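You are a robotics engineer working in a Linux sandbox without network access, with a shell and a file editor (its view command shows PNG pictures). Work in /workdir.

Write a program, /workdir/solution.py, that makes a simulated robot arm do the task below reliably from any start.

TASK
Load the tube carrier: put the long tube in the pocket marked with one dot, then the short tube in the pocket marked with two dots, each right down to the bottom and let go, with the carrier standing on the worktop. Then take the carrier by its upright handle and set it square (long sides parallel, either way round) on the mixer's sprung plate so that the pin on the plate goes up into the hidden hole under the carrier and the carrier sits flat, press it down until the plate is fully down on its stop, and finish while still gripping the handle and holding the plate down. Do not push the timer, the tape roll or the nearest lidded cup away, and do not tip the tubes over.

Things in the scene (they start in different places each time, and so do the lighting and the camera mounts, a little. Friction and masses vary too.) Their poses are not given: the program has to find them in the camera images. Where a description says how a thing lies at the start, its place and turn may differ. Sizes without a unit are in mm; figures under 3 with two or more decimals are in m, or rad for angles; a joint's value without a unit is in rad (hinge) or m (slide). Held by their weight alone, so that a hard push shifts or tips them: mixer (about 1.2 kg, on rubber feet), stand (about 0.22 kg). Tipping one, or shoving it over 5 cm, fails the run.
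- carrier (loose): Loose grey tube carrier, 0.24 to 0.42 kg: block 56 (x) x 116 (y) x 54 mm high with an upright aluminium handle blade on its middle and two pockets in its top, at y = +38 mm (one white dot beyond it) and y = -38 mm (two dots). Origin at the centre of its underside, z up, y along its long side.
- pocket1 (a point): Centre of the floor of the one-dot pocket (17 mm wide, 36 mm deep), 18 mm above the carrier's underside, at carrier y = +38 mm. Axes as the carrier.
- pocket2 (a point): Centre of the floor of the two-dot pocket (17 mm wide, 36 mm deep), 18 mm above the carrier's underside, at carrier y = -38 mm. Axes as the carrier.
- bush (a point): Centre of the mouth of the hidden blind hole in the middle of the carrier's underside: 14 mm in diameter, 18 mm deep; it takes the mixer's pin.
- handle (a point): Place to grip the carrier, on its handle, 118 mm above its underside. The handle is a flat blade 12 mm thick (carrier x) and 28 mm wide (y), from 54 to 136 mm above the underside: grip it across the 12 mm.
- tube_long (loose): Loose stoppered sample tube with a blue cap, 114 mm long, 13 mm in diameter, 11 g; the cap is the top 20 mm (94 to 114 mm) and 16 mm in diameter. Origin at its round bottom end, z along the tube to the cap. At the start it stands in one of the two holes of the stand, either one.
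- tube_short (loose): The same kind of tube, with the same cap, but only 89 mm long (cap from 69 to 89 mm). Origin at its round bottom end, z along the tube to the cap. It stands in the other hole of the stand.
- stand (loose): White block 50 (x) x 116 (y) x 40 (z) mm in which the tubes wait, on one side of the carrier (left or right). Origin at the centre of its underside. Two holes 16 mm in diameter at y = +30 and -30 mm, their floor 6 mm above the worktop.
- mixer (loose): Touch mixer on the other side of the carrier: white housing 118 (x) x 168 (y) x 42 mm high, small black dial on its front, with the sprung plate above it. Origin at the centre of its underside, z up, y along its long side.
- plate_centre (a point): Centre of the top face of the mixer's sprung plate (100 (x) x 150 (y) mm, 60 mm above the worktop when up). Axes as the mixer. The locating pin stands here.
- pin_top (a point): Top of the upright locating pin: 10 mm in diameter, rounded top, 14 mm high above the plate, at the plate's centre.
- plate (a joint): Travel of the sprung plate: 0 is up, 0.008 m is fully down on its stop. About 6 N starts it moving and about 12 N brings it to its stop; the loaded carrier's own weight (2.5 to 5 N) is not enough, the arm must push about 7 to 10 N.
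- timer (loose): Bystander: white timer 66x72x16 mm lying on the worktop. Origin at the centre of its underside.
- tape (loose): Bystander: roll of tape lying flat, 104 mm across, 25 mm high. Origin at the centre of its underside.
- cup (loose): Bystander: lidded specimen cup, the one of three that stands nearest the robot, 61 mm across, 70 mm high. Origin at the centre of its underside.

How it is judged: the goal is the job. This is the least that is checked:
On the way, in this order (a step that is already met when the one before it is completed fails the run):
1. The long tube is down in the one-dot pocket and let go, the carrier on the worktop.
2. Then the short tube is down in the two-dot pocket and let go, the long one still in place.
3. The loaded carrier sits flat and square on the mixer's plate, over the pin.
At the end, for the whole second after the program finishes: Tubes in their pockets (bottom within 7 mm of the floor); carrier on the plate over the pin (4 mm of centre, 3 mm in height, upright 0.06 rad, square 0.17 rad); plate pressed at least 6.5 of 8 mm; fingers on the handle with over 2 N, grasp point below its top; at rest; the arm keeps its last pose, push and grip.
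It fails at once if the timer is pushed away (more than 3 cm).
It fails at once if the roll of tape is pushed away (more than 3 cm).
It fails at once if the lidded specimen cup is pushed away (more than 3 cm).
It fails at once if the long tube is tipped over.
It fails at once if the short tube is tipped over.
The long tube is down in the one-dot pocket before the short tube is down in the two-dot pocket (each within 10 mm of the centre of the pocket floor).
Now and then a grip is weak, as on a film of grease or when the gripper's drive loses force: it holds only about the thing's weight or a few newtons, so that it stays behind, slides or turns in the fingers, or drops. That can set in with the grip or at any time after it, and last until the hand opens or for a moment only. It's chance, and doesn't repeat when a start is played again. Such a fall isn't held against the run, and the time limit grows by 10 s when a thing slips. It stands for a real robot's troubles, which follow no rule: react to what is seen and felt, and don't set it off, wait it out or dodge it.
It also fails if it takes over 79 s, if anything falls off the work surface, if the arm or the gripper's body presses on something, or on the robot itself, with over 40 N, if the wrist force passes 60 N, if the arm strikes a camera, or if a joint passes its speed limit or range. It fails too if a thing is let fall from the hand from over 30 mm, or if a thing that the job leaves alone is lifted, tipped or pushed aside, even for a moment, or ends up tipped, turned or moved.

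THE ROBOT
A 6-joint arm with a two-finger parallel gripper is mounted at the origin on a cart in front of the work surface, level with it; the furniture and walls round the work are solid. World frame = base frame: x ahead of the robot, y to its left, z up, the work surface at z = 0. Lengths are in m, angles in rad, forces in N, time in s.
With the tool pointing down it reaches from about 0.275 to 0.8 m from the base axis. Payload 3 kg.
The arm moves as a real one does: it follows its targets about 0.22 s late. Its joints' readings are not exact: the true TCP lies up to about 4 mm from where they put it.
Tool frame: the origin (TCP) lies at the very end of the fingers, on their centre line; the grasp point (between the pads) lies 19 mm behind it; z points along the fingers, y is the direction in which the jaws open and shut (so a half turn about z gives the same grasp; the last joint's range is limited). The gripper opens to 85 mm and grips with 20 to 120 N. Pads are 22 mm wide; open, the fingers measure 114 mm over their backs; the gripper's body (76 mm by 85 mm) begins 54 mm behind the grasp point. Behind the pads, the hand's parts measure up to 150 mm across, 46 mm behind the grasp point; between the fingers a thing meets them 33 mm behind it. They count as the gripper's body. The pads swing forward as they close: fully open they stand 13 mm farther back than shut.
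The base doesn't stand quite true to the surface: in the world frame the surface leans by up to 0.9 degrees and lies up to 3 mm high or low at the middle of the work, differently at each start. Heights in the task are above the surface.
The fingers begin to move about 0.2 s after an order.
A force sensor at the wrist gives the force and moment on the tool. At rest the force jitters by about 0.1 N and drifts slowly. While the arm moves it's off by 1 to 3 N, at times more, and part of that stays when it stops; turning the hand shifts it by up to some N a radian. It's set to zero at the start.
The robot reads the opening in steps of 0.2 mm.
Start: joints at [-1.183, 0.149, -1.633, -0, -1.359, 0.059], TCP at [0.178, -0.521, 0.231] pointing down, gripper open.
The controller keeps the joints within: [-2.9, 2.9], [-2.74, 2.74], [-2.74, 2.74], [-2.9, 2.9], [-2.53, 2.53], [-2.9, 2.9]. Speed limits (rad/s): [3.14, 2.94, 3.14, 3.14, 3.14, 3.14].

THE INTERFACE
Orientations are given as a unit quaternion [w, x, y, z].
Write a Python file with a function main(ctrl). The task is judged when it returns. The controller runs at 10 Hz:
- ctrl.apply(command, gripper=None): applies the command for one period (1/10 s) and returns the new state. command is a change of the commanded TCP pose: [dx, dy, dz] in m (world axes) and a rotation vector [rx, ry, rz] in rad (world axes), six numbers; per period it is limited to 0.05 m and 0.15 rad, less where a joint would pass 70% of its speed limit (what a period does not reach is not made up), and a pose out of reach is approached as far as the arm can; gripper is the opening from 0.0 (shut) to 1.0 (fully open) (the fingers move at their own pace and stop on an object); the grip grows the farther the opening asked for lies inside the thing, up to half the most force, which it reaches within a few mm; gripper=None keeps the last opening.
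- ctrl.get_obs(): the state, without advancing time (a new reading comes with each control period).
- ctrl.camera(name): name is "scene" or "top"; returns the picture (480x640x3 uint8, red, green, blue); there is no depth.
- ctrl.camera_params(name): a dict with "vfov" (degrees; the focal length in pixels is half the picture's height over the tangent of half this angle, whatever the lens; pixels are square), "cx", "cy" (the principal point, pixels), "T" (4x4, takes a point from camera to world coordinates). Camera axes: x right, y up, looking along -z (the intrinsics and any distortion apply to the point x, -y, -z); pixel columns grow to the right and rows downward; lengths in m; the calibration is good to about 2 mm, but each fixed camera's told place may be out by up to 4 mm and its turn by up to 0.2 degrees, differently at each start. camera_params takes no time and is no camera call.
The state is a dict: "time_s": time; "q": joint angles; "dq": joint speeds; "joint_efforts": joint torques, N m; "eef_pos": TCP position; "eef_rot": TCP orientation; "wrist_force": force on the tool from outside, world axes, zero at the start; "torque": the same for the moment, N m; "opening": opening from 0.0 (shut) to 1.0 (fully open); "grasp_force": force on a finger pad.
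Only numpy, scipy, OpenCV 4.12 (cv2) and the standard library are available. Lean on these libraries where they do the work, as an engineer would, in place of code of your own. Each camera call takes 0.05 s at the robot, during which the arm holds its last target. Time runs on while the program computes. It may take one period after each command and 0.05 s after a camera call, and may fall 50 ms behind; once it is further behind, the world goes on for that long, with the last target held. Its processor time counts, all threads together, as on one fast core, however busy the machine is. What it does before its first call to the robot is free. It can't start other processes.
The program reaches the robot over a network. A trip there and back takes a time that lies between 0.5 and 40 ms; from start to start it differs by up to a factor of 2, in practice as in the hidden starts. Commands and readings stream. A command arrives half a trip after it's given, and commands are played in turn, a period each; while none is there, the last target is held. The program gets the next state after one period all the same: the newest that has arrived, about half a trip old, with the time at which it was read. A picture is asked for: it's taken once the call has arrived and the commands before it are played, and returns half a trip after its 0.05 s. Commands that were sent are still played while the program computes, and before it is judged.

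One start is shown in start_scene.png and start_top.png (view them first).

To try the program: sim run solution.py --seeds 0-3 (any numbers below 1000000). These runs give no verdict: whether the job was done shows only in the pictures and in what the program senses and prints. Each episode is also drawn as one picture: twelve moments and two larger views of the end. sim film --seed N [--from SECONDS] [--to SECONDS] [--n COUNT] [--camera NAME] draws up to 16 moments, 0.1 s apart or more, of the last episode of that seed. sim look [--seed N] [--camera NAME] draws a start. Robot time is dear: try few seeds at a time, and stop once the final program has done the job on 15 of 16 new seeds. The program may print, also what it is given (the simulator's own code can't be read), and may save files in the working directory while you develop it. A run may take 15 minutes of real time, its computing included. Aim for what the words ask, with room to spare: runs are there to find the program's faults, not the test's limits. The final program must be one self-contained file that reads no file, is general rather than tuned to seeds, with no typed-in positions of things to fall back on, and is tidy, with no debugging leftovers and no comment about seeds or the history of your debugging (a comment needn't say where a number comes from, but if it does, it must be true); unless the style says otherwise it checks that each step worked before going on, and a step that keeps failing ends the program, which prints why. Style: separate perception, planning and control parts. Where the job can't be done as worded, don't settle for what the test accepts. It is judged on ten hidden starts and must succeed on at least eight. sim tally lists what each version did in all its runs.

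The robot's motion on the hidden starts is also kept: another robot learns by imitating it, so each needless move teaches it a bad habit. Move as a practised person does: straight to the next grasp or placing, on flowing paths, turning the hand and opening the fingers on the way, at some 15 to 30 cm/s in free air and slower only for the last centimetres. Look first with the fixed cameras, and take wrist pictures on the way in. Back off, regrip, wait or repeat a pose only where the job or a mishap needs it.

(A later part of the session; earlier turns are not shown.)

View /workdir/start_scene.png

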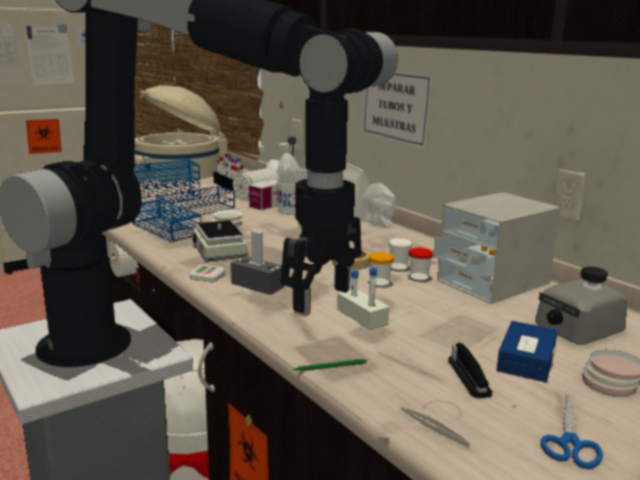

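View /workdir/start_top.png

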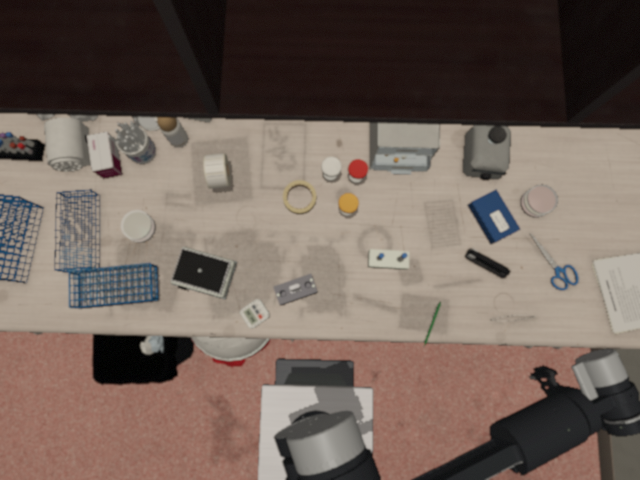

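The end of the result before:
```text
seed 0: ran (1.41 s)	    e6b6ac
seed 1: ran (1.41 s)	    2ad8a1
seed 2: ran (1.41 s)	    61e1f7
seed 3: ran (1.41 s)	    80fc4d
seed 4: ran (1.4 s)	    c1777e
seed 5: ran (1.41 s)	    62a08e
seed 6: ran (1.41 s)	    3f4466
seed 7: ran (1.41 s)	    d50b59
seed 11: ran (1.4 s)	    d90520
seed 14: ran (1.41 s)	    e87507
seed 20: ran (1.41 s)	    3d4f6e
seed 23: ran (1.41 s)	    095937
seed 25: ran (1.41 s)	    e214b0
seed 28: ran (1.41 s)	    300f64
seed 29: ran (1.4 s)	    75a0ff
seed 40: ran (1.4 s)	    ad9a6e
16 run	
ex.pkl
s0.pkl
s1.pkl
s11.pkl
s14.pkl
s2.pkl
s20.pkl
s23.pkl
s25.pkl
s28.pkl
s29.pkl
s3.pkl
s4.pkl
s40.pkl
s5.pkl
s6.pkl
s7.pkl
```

```bash
cd /workdir; mkdir -p src; cat > src/a_vision.py <<'E'
"""Load the tube carrier, seat it on the mixer and hold the plate down.

Perception fits drawings of the known shapes to the two fixed cameras and keeps
one Kalman belief about things, camera errors and the arm's own error. Planning
turns that belief into grasps and blended paths. Control plays the paths and
does the contact moves by feel. The job at the end ties the three together.
"""
import cv2
import numpy as np
from scipy.ndimage import gaussian_filter1d
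from scipy.spatial.transform import Rotation

cv2.setNumThreads(1)

# ---------------------------------------------------------------- known shapes

CARRIER = (0.056, 0.116, 0.054)
STAND = (0.050, 0.116, 0.040)
HOUSING = (0.118, 0.168, 0.042)
PLATE = (0.100, 0.150, 0.060)
POCKET_Y = {"long": 0.038, "short": -0.038}
POCKET_FLOOR = 0.018
HOLE_Y, HOLE_FLOOR = 0.030, 0.006
HANDLE_GRIP, HANDLE_TOP, HANDLE_THICKNESS = 0.118, 0.136, 0.012
PIN_HEIGHT, PLATE_TRAVEL = 0.014, 0.008
TUBE_LENGTH = {"long": 0.114, "short": 0.089}
TUBE_RADIUS, CAP_RADIUS, CAP_HEIGHT = 0.0065, 0.008, 0.020
FULL_OPENING, PAD_CENTRE = 0.085, 0.019
UP = np.array([0.0, 0.0, 1.0])


class Failure(Exception):
    """A step that cannot be completed."""


def unit(v):
    return v / np.linalg.norm(v)


def turn(rotvec):
    return cv2.Rodrigues(np.asarray(rotvec, float))[0]


def wrap(angle, period=2 * np.pi):
    return (angle + period / 2) % period - period / 2


class Pose:
    def __init__(self, p, R):
        self.p, self.R = np.asarray(p, float), R

    def __call__(self, points):
        return np.asarray(points) @ self.R.T + self.p

    def __mul__(self, other):
        return Pose(self(other.p), self.R @ other.R)

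    def inv(self):
        return Pose(-self.R.T @ self.p, self.R.T)

    def shifted(self, d):
        return Pose(self.p + d, self.R)

    @property
    def yaw(self):
        return np.arctan2(self.R[1, 0], self.R[0, 0])


# ------------------------------------------------------ perception: drawings
# A drawing is a list of (label, points): convex patches in world coordinates,
# back to front. Patches with the same label have the same colour.

class Camera:
    def __init__(self, focal, centre, pose):
        self.focal, self.centre, self.pose = focal, centre, pose

    @classmethod
    def from_params(cls, params):
        T = np.asarray(params["T"], float)
        focal = 240 / np.tan(np.radians(params["vfov"]) / 2)
        return cls(focal, np.array([params["cx"], params["cy"]]), Pose(T[:3, 3], T[:3, :3]))

    def corrected(self, error):
        return Camera(self.focal, self.centre, Pose(self.pose.p + error[:3], turn(error[3:]) @ self.pose.R))

    def project(self, points):
        c = (np.asarray(points) - self.pose.p) @ self.pose.R
        return self.centre + self.focal * c[..., :2] * (-1, 1) / c[..., 2:]

    def at_height(self, pixel, z):
        ray = self.pose.R @ np.append((pixel - self.centre) * (1, -1) / self.focal, -1)
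        return self.pose.p + ray * (z - self.pose.p[2]) / ray[2]

    def across(self, point):
        """World displacements that move a point by a pixel to the right and a pixel up."""
        depth = (self.pose.p - point) @ self.pose.R[:, 2]
        return self.pose.R[:, :2].T * depth / self.focal


CORNERS = np.array([[1, 1], [-1, 1], [-1, -1], [1, -1]]) / 2
CIRCLE = np.array([[np.cos(a), np.sin(a), 0] for a in np.arange(24) * np.pi / 12])


def rectangle(size, z):
    return np.c_[CORNERS * size[:2], np.full(4, z)]


def disc(radius, x, y, z):
    return CIRCLE * radius + (x, y, z)


def box(name, pose, size, bottom, top, eye):
    low, high = pose(rectangle(size, bottom)), pose(rectangle(size, top))
    faces = []
    for i in range(4):
        side = np.array([low[i - 1], low[i], high[i], high[i - 1]])
        if (side.mean(0) - (low.mean(0) + high.mean(0)) / 2) @ (eye - side[0]) > 0:
            faces.append((f"{name} side {i % 2}", side))
    return faces + [(f"{name} top", high)]


def cylinder(name, pose, radius, start, end):
    return [(name, pose(np.r_[disc(radius, 0, 0, start), disc(radius, 0, 0, end)]))]


def draw_carrier(pose, eye):
    top = CARRIER[2]
    return (box("block", pose, CARRIER, 0, top, eye)
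            + [("pocket", pose(disc(0.0085, 0, y, top))) for y in POCKET_Y.values()]
            + [("dot", pose(disc(0.004, x, y, top))) for x, y in DOTS]
            + [("foot", pose(rectangle((0.024, 0.036), top + 0.002)))]
            + box("handle", pose, (HANDLE_THICKNESS, 0.028), top + 0.002, HANDLE_TOP, eye))


DOTS = ((0, 0.0525), (0.009, -0.0525), (-0.009, -0.0525))


def draw_mixer(pose, eye):
    top = PLATE[2]
    pin = np.r_[disc(0.005, 0, 0, top), disc(0.005, 0, 0, top + 0.010), disc(0.003, 0, 0, top + 0.0135)]
    return (box("base", pose, (0.124, 0.174), 0, 0.004, eye)
            + box("housing", pose, HOUSING, 0.004, HOUSING[2], eye)
            + box("plate", pose, PLATE, top - 0.004, top, eye)
            + [("mat", pose(rectangle((0.097, 0.147), top))), ("pin", pose(pin))])


def draw_stand(pose, eye):
    return (box("stand", pose, STAND, 0, STAND[2], eye)
            + [("hole", pose(disc(0.008, 0, y, STAND[2]))) for y in (HOLE_Y, -HOLE_Y)])


def draw_tube(pose, length, hidden=0.0):
    """A tube whose lowest `hidden` metres are inside a hole."""
    rings = [(TUBE_RADIUS, max(hidden, TUBE_RADIUS)), (TUBE_RADIUS, length - CAP_HEIGHT)]
    if not hidden:
        rings += [(0.0056, 0.0032), (0.003, 0.0007)]
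    shaft = pose(np.concatenate([disc(r, 0, 0, z) for r, z in rings]))
    return [("shaft", shaft)] + cylinder("cap", pose, CAP_RADIUS, length - CAP_HEIGHT, length)


def draw_wrist(pose, eye):
    """The round parts above the fingers, in the tool frame."""
    return [patch for name, radius, near, far in WRIST for patch in cylinder(name, pose, radius, -near, -far)]


WRIST = [("coupling", 0.043, 0.14, 0.2), ("ring", 0.027, 0.2, 0.225), ("link", 0.03, 0.225, 0.33)]


# ------------------------------------------------------- perception: fitting

class Window:
    """The part of a picture round a drawing, and the drawing's coverage of its pixels."""
    FINE, BLUR = 4, 1.0

    def __init__(self, image, camera, drawing, margin):
        pixels = camera.project(np.concatenate([points for _, points in drawing]))
        self.low = np.maximum(np.floor(pixels.min(0)) - margin, 0).astype(int)
        high = np.minimum(np.ceil(pixels.max(0)) + margin + 1, image.shape[1::-1]).astype(int)
        if (high - self.low).min() < 12:
            raise Failure("a thing is outside the camera's view")
        self.image = image[self.low[1]:high[1], self.low[0]:high[0]].astype(np.float32)
        self.camera = camera
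        self.labels = {name: i + 1 for i, name in enumerate(dict.fromkeys(name for name, _ in drawing))}
        h, w = self.image.shape[:2]
        cells = np.arange(h * w).reshape(h, w) * (len(self.labels) + 1)
        self.cells = cells.repeat(self.FINE, 0).repeat(self.FINE, 1)

    def coverage(self, drawing):
        """For each pixel, the share of the background and of each label."""
        canvas = np.zeros(self.cells.shape, np.uint8)
        for name, points in drawing:
            if name in self.labels:
                fine = (self.camera.project(points) - self.low + 0.5) * self.FINE - 0.5
                cv2.fillConvexPoly(canvas, cv2.convexHull(np.round(fine * 16).astype(np.int32)), self.labels[name], shift=4)
        shape = self.image.shape[:2] + (len(self.labels) + 1,)
        counts = np.bincount((self.cells + canvas).ravel(), minlength=np.prod(shape))
        return cv2.GaussianBlur(counts.reshape(shape).astype(np.float32) / self.FINE ** 2, (7, 7), self.BLUR)


def edge_field(image, softness):
    """Edge direction as a doubled angle, of length 1 on a clear edge whatever its contrast."""
    gx, gy = (np.atleast_3d(cv2.Sobel(image, cv2.CV_32F, *d, scale=1 / 8)) for d in ((1, 0), (0, 1)))
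    xx, yy, xy = (gx * gx).sum(2), (gy * gy).sum(2), (gx * gy).sum(2)
    return np.dstack([xx - yy, 2 * xy]) / (xx + yy + np.float32(softness ** 2))[..., None]


def picture_edges(image):
    return edge_field(np.log(image.astype(np.float32) + 20), 0.05)


def edge_match(edges, coverage):
    """How well a drawing's edges agree with a picture's (1 at best), for every shift."""
    template = edge_field(coverage, 0.3)
    return cv2.matchTemplate(edges, template, cv2.TM_CCORR) / np.linalg.norm(template, axis=2).sum()


def best_shift(image, camera, drawing, reach):
    """The shift, in pixels right and up, that lays a drawing on the picture, and its score."""
    inner, outer = Window(image, camera, drawing, 3), Window(image, camera, drawing, 3 + reach)
    _, score, _, place = cv2.minMaxLoc(edge_match(picture_edges(outer.image), inner.coverage(drawing)))
    return (place + outer.low - inner.low) * (1.0, -1.0), score


def tiles(array, size=10, stride=5):
    view = np.lib.stride_tricks.sliding_window_view(array, (size, size), axis=(0, 1))[::stride, ::stride]
    return view.reshape(-1, array.shape[2], size * size).transpose(0, 2, 1)


def fit_drawing(image, camera, draw, start, rounds=4):
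    """Refine the parameters of draw(), each scaled to about a pixel, to a fraction of a pixel.

    Colours are solved tile by tile, so the lighting does not matter, and tiles that the
    drawing explains badly (shadow borders, things in front) count little.
    Returns the parameters and their covariance.
    """
    theta = np.array(start, float)
    window = Window(image, camera, draw(theta), 6)
    seen = tiles(window.image)
    for step in range(rounds):
        cover = window.coverage(draw(theta))
        if step % 2 == 0:
            slopes = [window.coverage(draw(theta + d)) - window.coverage(draw(theta - d)) for d in np.eye(len(theta)) / 2]
        A = tiles(cover)
        used = A.var(1).sum(1) > 0.03
        A, y = A[used], seen[used]
        mean = y.mean(1, keepdims=True)
        solve = np.linalg.solve(A.transpose(0, 2, 1) @ A + 0.02 * np.eye(A.shape[2], dtype=np.float32), A.transpose(0, 2, 1))
        colours = solve @ (y - mean)
        residual = y - mean - A @ colours
        J = np.array([tiles(slope)[used] @ colours for slope in slopes])
        J = J - A @ (solve @ J)
        weight = 1 / ((residual ** 2).mean((1, 2)) + 2 + 0.003 * y.var(1).mean(1))
        J, residual = J.reshape(len(theta), len(A), -1).transpose(1, 0, 2), residual.reshape(len(A), -1, 1)
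        H = np.tensordot(weight, J @ J.transpose(0, 2, 1), 1) + np.eye(len(theta))
        pulls = weight[:, None] * (J @ residual)[..., 0]
        theta += np.clip(1.2 * np.linalg.solve(H, pulls.sum(0)), -1, 1)
    inverse = np.linalg.inv(H)
    return theta, 4 * inverse @ pulls.T @ pulls @ inverse + 50 * inverse


def fit_body(image, camera, draw, pose, anchor, reach):
    """Fit an upright body near `pose`. Returns (anchor's pixel, yaw), their covariance and a score."""
    across, radians = camera.across(pose(anchor)), 0.05

    def moved(theta):
        return Pose(pose.p + theta[:2] @ across, turn(UP * theta[2] * radians) @ pose.R)

    shift, score = best_shift(image, camera, draw(pose, camera.pose.p), reach)
    theta, cov = fit_drawing(image, camera, lambda t: draw(moved(t), camera.pose.p), [*shift, 0])
    scale = np.array([1, -1, radians])
    return np.append(camera.project(moved(theta)(anchor)), moved(theta).yaw), cov * np.outer(scale, scale), score
E
cat > dev.py <<'E'
import pickle,glob,time,sys,numpy as np,cv2
np.set_printoptions(precision=2,suppress=True,linewidth=200)
SE=[0,1,2,3,4,5,6,7,11,14,20,23,25,28,29,40]
def load(s): return pickle.load(open(f'/workdir/data/s{s}.pkl','rb'))
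def overlay(im,cam,dr,k=6,size=(90,70),c=None):
    px=cam.project(np.concatenate([p for _,p in dr]))
    if c is None: c=(px.min(0)+px.max(0))/2
    lo=np.round(c-np.array(size)/2).astype(int)
    M=np.array([[k,0,(-lo[0]+.5)*k-.5],[0,k,(-lo[1]+.5)*k-.5]],float)
    o=cv2.warpAffine(im[:,:,::-1].copy(),M,(size[0]*k,size[1]*k),flags=cv2.INTER_CUBIC)
    for n,p in dr:
        q=(cam.project(p)-lo+.5)*k-.5
        cv2.polylines(o,[cv2.convexHull(np.round(q*16).astype(np.int32))],True,(0,0,255),1,cv2.LINE_AA,4)
    return o
def sheet(ims,n,name='m.png'):
    ims=list(ims)
    while len(ims)%n: ims.append(ims[0]*0)
    cv2.imwrite('/workdir/'+name,np.vstack([np.hstack(ims[i:i+n]) for i in range(0,len(ims),n)]))
E
cat > t1.py <<'E'
from dev import *
exec(open('src/a_vision.py').read())
def rectify(im,cam,z,res=0.003):
    xs=np.arange(.24,.72,res); ys=np.arange(-.52,.52,res)
    g=np.stack(np.meshgrid(xs,ys,[z],indexing='ij'),-1)[:,:,0]
    return cv2.remap(im,cam.project(g).astype(np.float32),None,cv2.INTER_LINEAR),g
def find(im,cam,z,patches,res=.003,avoid=[]):
    flat,g=rectify(im,cam,z); E=picture_edges(flat)
    best=[]
    n=33
    for yaw in np.arange(-np.pi/2,np.pi/2,.07):
        can=np.zeros(((2*n+1)*4,)*2,np.uint8)
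        for col,p in patches:
            q=((p@turn(UP*yaw).T)[:,[1,0]]/res+n+.5)*4-.5
            cv2.fillConvexPoly(can,np.round(q*16).astype(np.int32),col,shift=4)
        t=cv2.GaussianBlur(cv2.resize(can,None,fx=.25,fy=.25,interpolation=cv2.INTER_AREA).astype(np.float32)/255,(7,7),1)
        s=edge_match(E,t); G=g[n:-n,n:-n]
        for a in avoid: s[np.linalg.norm(G[...,:2]-a[:2],axis=-1)<.05]=0
        i=np.unravel_index(s.argmax(),s.shape); best.append((s[i],G[i],yaw))
    best.sort(key=lambda b:-b[0])
    return best[0]
out=[];ims=[];avg={}
for s in SE:
    d=load(s); cam=Camera.from_params(d['top_p']); im=d['top']; t=time.time()
    m=find(im,cam,.06,[(255,rectangle(PLATE,0)),(0,disc(.005,0,0,0))])
    c=find(im,cam,.054,[(255,rectangle(CARRIER,0))]+[(0,disc(.0085,0,y,0)) for y in (.038,-.038)]+[(0,disc(.004,x,y,0)) for x,y in DOTS])
    st=find(im,cam,.04,[(255,rectangle(STAND,0))],avoid=[m[1],c[1]])
    print(s,m,c,st,time.time()-t)
    r={}
    for nm,b,dr,z in (('mixer',m,draw_mixer,.06),('carrier',c,draw_carrier,.054),('stand',st,draw_stand,.04)):
        t=time.time()
        y,cov,sc=fit_body(im,cam,dr,Pose(b[1]*(1,1,0),turn(UP*b[2])),UP*z,2)
        P=Pose(cam.at_height(y[:2],z)*(1,1,0),turn(UP*y[2])); r[nm]=(P.p,y[2])
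        print('   ',nm,P.p*1000,y[2],np.sqrt(np.diag(cov))*(1,1,57),'%.2f %.3f'%(sc,time.time()-t))
        ims.append(overlay(im,cam,dr(P,cam.pose.p),4,(75,56)))
        g=np.stack(np.meshgrid(np.arange(-.075,.0751,.00025),np.arange(-.1,.1001,.00025),[z],indexing='ij'),-1)[:,:,0]
        avg.setdefault(nm,[]).append(cv2.remap(im,cam.project(P(g)).astype(np.float32),None,cv2.INTER_CUBIC))
    out.append(r)
pickle.dump(dict(zip(SE,out)),open('data/poses.pkl','wb'))
sheet(ims,6)
sheet([np.mean(v,0).astype(np.uint8)[...,::-1] for v in avg.values()],2,'m2.png')
E
OMP_NUM_THREADS=1 python3 t1.py
```

View /workdir/m.png

View /workdir/m2.png

```text
0 (np.float32(0.69014704), array([ 0.51, -0.23,  0.06]), np.float64(0.179203673205105)) (np.float32(0.5029977), array([ 0.48, -0.01,  0.05]), np.float64(-0.3807963267948955)) (np.float32(0.6695906), array([0.53, 0.35, 0.04]), np.float64(-0.10079632679489525)) 0.5245068073272705
    mixer [ 512.26 -229.62    0.  ] 0.16375661190738702 [0.08 0.07 0.37] 0.54 0.032
    carrier [481.74 -10.45   0.  ] -0.34743980934989377 [0.14 0.08 0.26] 0.58 0.017
    stand [528.08 348.99   0.  ] -0.07693756749855425 [0.15 0.12 0.5 ] 0.54 0.011
1 (np.float32(0.72375214), array([0.51, 0.36, 0.06]), np.float64(-0.03079632679489519)) (np.float32(0.63989925), array([0.56, 0.02, 0.05]), np.float64(-0.03079632679489519)) (np.float32(0.55380493), array([ 0.5 , -0.28,  0.04]), np.float64(0.179203673205105)) 0.5210840702056885
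    mixer [517.89 364.02   0.  ] -0.059667668888939304 [0.09 0.11 0.35] 0.60 0.026
    carrier [554.99  19.85   0.  ] -0.03587294112009862 [0.14 0.07 0.29] 0.65 0.016
    stand [ 500.82 -277.76    0.  ] 0.1765275922710609 [0.13 0.13 0.41] 0.50 0.012
2 (np.float32(0.72603), array([ 0.51, -0.16,  0.06]), np.float64(-0.31079632679489544)) (np.float32(0.6450962), array([0.58, 0.04, 0.05]), np.float64(-0.03079632679489519)) (np.float32(0.68666685), array([0.5 , 0.28, 0.04]), np.float64(-0.17079632679489531)) 0.5465476512908936
    mixer [ 513.18 -163.09    0.  ] -0.3092006692515851 [0.24 0.15 0.34] 0.57 0.031
    carrier [579.54  37.36   0.  ] -0.014350188416244568 [0.11 0.09 0.35] 0.67 0.017
    stand [501.2  281.18   0.  ] -0.14483419360018593 [0.23 0.12 0.48] 0.54 0.011
3 (np.float32(0.7335892), array([0.52, 0.33, 0.06]), np.float64(-0.24079632679489538)) (np.float32(0.3992848), array([ 0.43, -0.22,  0.05]), np.float64(0.179203673205105)) (np.float32(0.3805503), array([0.53, 0.38, 0.04]), np.float64(1.2992036732051062)) 0.5042028427124023
    mixer [520.82 328.42   0.  ] -0.23287714828366976 [0.08 0.08 0.28] 0.59 0.029
    carrier [ 429.11 -217.55    0.  ] 0.17405684703494056 [0.16 0.25 0.94] 0.29 0.017
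    stand [522.59 379.48   0.  ] 1.3338292764701047 [0.07 0.11 0.35] 0.20 0.012
4 (np.float32(0.7584518), array([ 0.57, -0.21,  0.06]), np.float64(-0.24079632679489538)) (np.float32(0.51135254), array([0.46, 0.01, 0.05]), np.float64(-0.5907963267948957)) (np.float32(0.46111742), array([0.59, 0.27, 0.04]), np.float64(-0.45079632679489556)) 0.5142838954925537
    mixer [ 567.7  -212.72    0.  ] -0.22908140424691975 [0.07 0.08 0.36] 0.63 0.029
    carrier [460.26   5.     0.  ] -0.5932216143931461 [0.15 0.12 0.35] 0.54 0.017
    stand [593.16 264.7    0.  ] -0.417662306191163 [0.06 0.08 0.35] 0.52 0.011
5 (np.float32(0.800935), array([0.59, 0.28, 0.06]), np.float64(-0.31079632679489544)) (np.float32(0.4798939), array([ 0.45, -0.05,  0.05]), np.float64(0.24920367320510506)) (np.float32(0.5351057), array([ 0.55, -0.32,  0.04]), np.float64(-0.24079632679489538)) 0.5008525848388672
    mixer [591.48 276.56   0.  ] -0.3188683135764692 [0.1  0.1  0.32] 0.66 0.028
    carrier [451.9 -51.2   0. ] 0.25551723172887647 [0.18 0.11 0.43] 0.52 0.018
    stand [ 546.5 -318.3    0. ] -0.25926839631901877 [0.13 0.08 0.35] 0.60 0.011
6 (np.float32(0.30076516), array([ 0.34, -0.4 ,  0.06]), np.float64(-0.03079632679489519)) (np.float32(0.48018914), array([0.47, 0.05, 0.05]), np.float64(0.3192036732051051)) (np.float32(0.55880797), array([0.47, 0.36, 0.04]), np.float64(0.03920367320510487)) 0.5073144435882568
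    mixer [ 347.37 -410.91    0.  ] -0.013882012451006719 [0.25 0.25 0.5 ] 0.25 0.026
    carrier [467.16  53.86   0.  ] 0.29135402496188234 [0.15 0.13 0.57] 0.48 0.018
    stand [464.59 355.66   0.  ] 0.05826670726443711 [0.1  0.15 0.46] 0.59 0.010
7 (np.float32(0.7590115), array([0.43, 0.31, 0.06]), np.float64(0.24920367320510506)) (np.float32(0.63613343), array([0.58, 0.07, 0.05]), np.float64(0.3192036732051051)) (np.float32(0.50885665), array([ 0.44, -0.16,  0.04]), np.float64(-0.03079632679489519)) 0.5057651996612549
    mixer [429.6  305.68   0.  ] 0.23374822676892604 [0.11 0.1  0.29] 0.63 0.028
    carrier [575.02  73.45   0.  ] 0.3093538370871885 [0.09 0.09 0.29] 0.66 0.017
    stand [ 443.41 -155.59    0.  ] -0.07204717512384622 [0.11 0.13 0.48] 0.55 0.010
11 (np.float32(0.72714174), array([ 0.47, -0.14,  0.06]), np.float64(-0.24079632679489538)) (np.float32(0.5054328), array([0.62, 0.  , 0.05]), np.float64(0.45920367320510547)) (np.float32(0.6100975), array([ 0.58, -0.03,  0.04]), np.float64(0.45920367320510547)) 0.5262939929962158
    mixer [ 466.07 -148.97    0.  ] -0.26390694000545406 [0.22 0.15 0.3 ] 0.49 0.029
    carrier [623.77   3.51   0.  ] 0.4197609686114024 [0.12 0.1  0.35] 0.65 0.021
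    stand [578.4  -25.73   0.  ] 0.48150980086844974 [0.2  0.3  1.09] 0.43 0.012
14 (np.float32(0.7514251), array([0.6 , 0.19, 0.06]), np.float64(0.179203673205105)) (np.float32(0.59048074), array([ 0.47, -0.13,  0.05]), np.float64(0.03920367320510487)) (np.float32(0.612367), array([ 0.59, -0.34,  0.04]), np.float64(0.3192036732051051)) 0.5339617729187012
    mixer [598.89 193.64   0.  ] 0.1612634377103698 [0.09 0.12 0.28] 0.60 0.030
    carrier [ 467.92 -125.15    0.  ] 0.07744469072573508 [0.12 0.1  0.42] 0.59 0.017
    stand [ 587.49 -342.55    0.  ] 0.27666676217212 [0.11 0.09 0.36] 0.56 0.012
20 (np.float32(0.6527033), array([0.6 , 0.21, 0.06]), np.float64(0.3192036732051051)) (np.float32(0.5888481), array([ 0.46, -0.09,  0.05]), np.float64(-0.5207963267948956)) (np.float32(0.56478417), array([ 0.54, -0.25,  0.04]), np.float64(-0.03079632679489519)) 0.5167951583862305
    mixer [609.75 214.63   0.  ] 0.34518717948354943 [0.22 0.13 0.37] 0.50 0.027
    carrier [463.46 -89.49   0.  ] -0.5450351331932239 [0.12 0.09 0.35] 0.52 0.018
    stand [ 537.98 -253.69    0.  ] -0.00916070953571759 [0.23 0.15 0.55] 0.45 0.010
23 (np.float32(0.6845969), array([ 0.51, -0.2 ,  0.06]), np.float64(-0.24079632679489538)) (np.float32(0.44431096), array([0.45, 0.28, 0.05]), np.float64(-0.17079632679489531)) (np.float32(0.40285555), array([ 0.5 , -0.26,  0.04]), np.float64(1.439203673205106)) 0.5042967796325684
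    mixer [ 518.08 -207.31    0.  ] -0.20937477048942135 [0.08 0.08 0.41] 0.60 0.028
    carrier [452.05 273.66   0.  ] -0.16110722632200328 [0.19 0.16 0.77] 0.35 0.017
    stand [ 507.43 -255.09    0.  ] 1.3649019923308048 [0.13 0.18 0.9 ] 0.25 0.011
25 (np.float32(0.65051806), array([ 0.53, -0.26,  0.06]), np.float64(0.179203673205105)) (np.float32(0.4908978), array([ 0.57, -0.04,  0.05]), np.float64(-0.45079632679489556)) (np.float32(0.7006526), array([0.42, 0.25, 0.04]), np.float64(-0.17079632679489531)) 0.5055558681488037
    mixer [ 531.68 -269.57    0.  ] 0.19576019848746568 [0.18 0.18 0.4 ] 0.47 0.028
    carrier [572.68 -41.94   0.  ] -0.49033410836016833 [0.1  0.08 0.26] 0.55 0.017
    stand [419.55 248.89   0.  ] -0.14490747648094576 [0.33 0.13 0.66] 0.63 0.011
28 (np.float32(0.69110656), array([ 0.49, -0.27,  0.06]), np.float64(0.3192036732051051)) (np.float32(0.5716223), array([ 0.49, -0.1 ,  0.05]), np.float64(0.179203673205105)) (np.float32(0.5741433), array([0.55, 0.41, 0.04]), np.float64(-0.17079632679489531)) 0.5279018878936768
    mixer [ 495.69 -271.08    0.  ] 0.3103618151856761 [0.09 0.1  0.25] 0.60 0.030
    carrier [484.42 -95.25   0.  ] 0.202062862047031 [0.12 0.13 0.58] 0.56 0.018
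    stand [551.25 405.19   0.  ] -0.1477052949225827 [0.1  0.17 0.64] 0.56 0.011
29 (np.float32(0.7738529), array([ 0.51, -0.22,  0.06]), np.float64(-0.03079632679489519)) (np.float32(0.5738952), array([0.56, 0.12, 0.05]), np.float64(-0.31079632679489544)) (np.float32(0.7374725), array([0.45, 0.16, 0.04]), np.float64(-0.24079632679489538)) 0.5346047878265381
    mixer [ 515.39 -216.87    0.  ] -0.06560595515334718 [0.08 0.07 0.32] 0.62 0.026
    carrier [561.04 119.62   0.  ] -0.2945374297407682 [0.12 0.1  0.38] 0.64 0.021
    stand [451.73 163.05   0.  ] -0.25166962630744527 [0.14 0.09 0.36] 0.70 0.012
40 (np.float32(0.68479055), array([0.49, 0.24, 0.06]), np.float64(-0.10079632679489525)) (np.float32(0.46437535), array([ 0.41, -0.1 ,  0.05]), np.float64(-0.17079632679489531)) (np.float32(0.6603031), array([ 0.48, -0.2 ,  0.04]), np.float64(-0.3807963267948955)) 0.5271432399749756
    mixer [494.66 248.48   0.  ] -0.11017684829382353 [0.15 0.17 0.42] 0.57 0.035
    carrier [415.36 -95.62   0.  ] -0.1451623172719931 [0.13 0.1  0.4 ] 0.48 0.020
    stand [ 477.67 -200.54    0.  ] -0.37100983646367686 [0.14 0.1  0.34] 0.66 0.012
```

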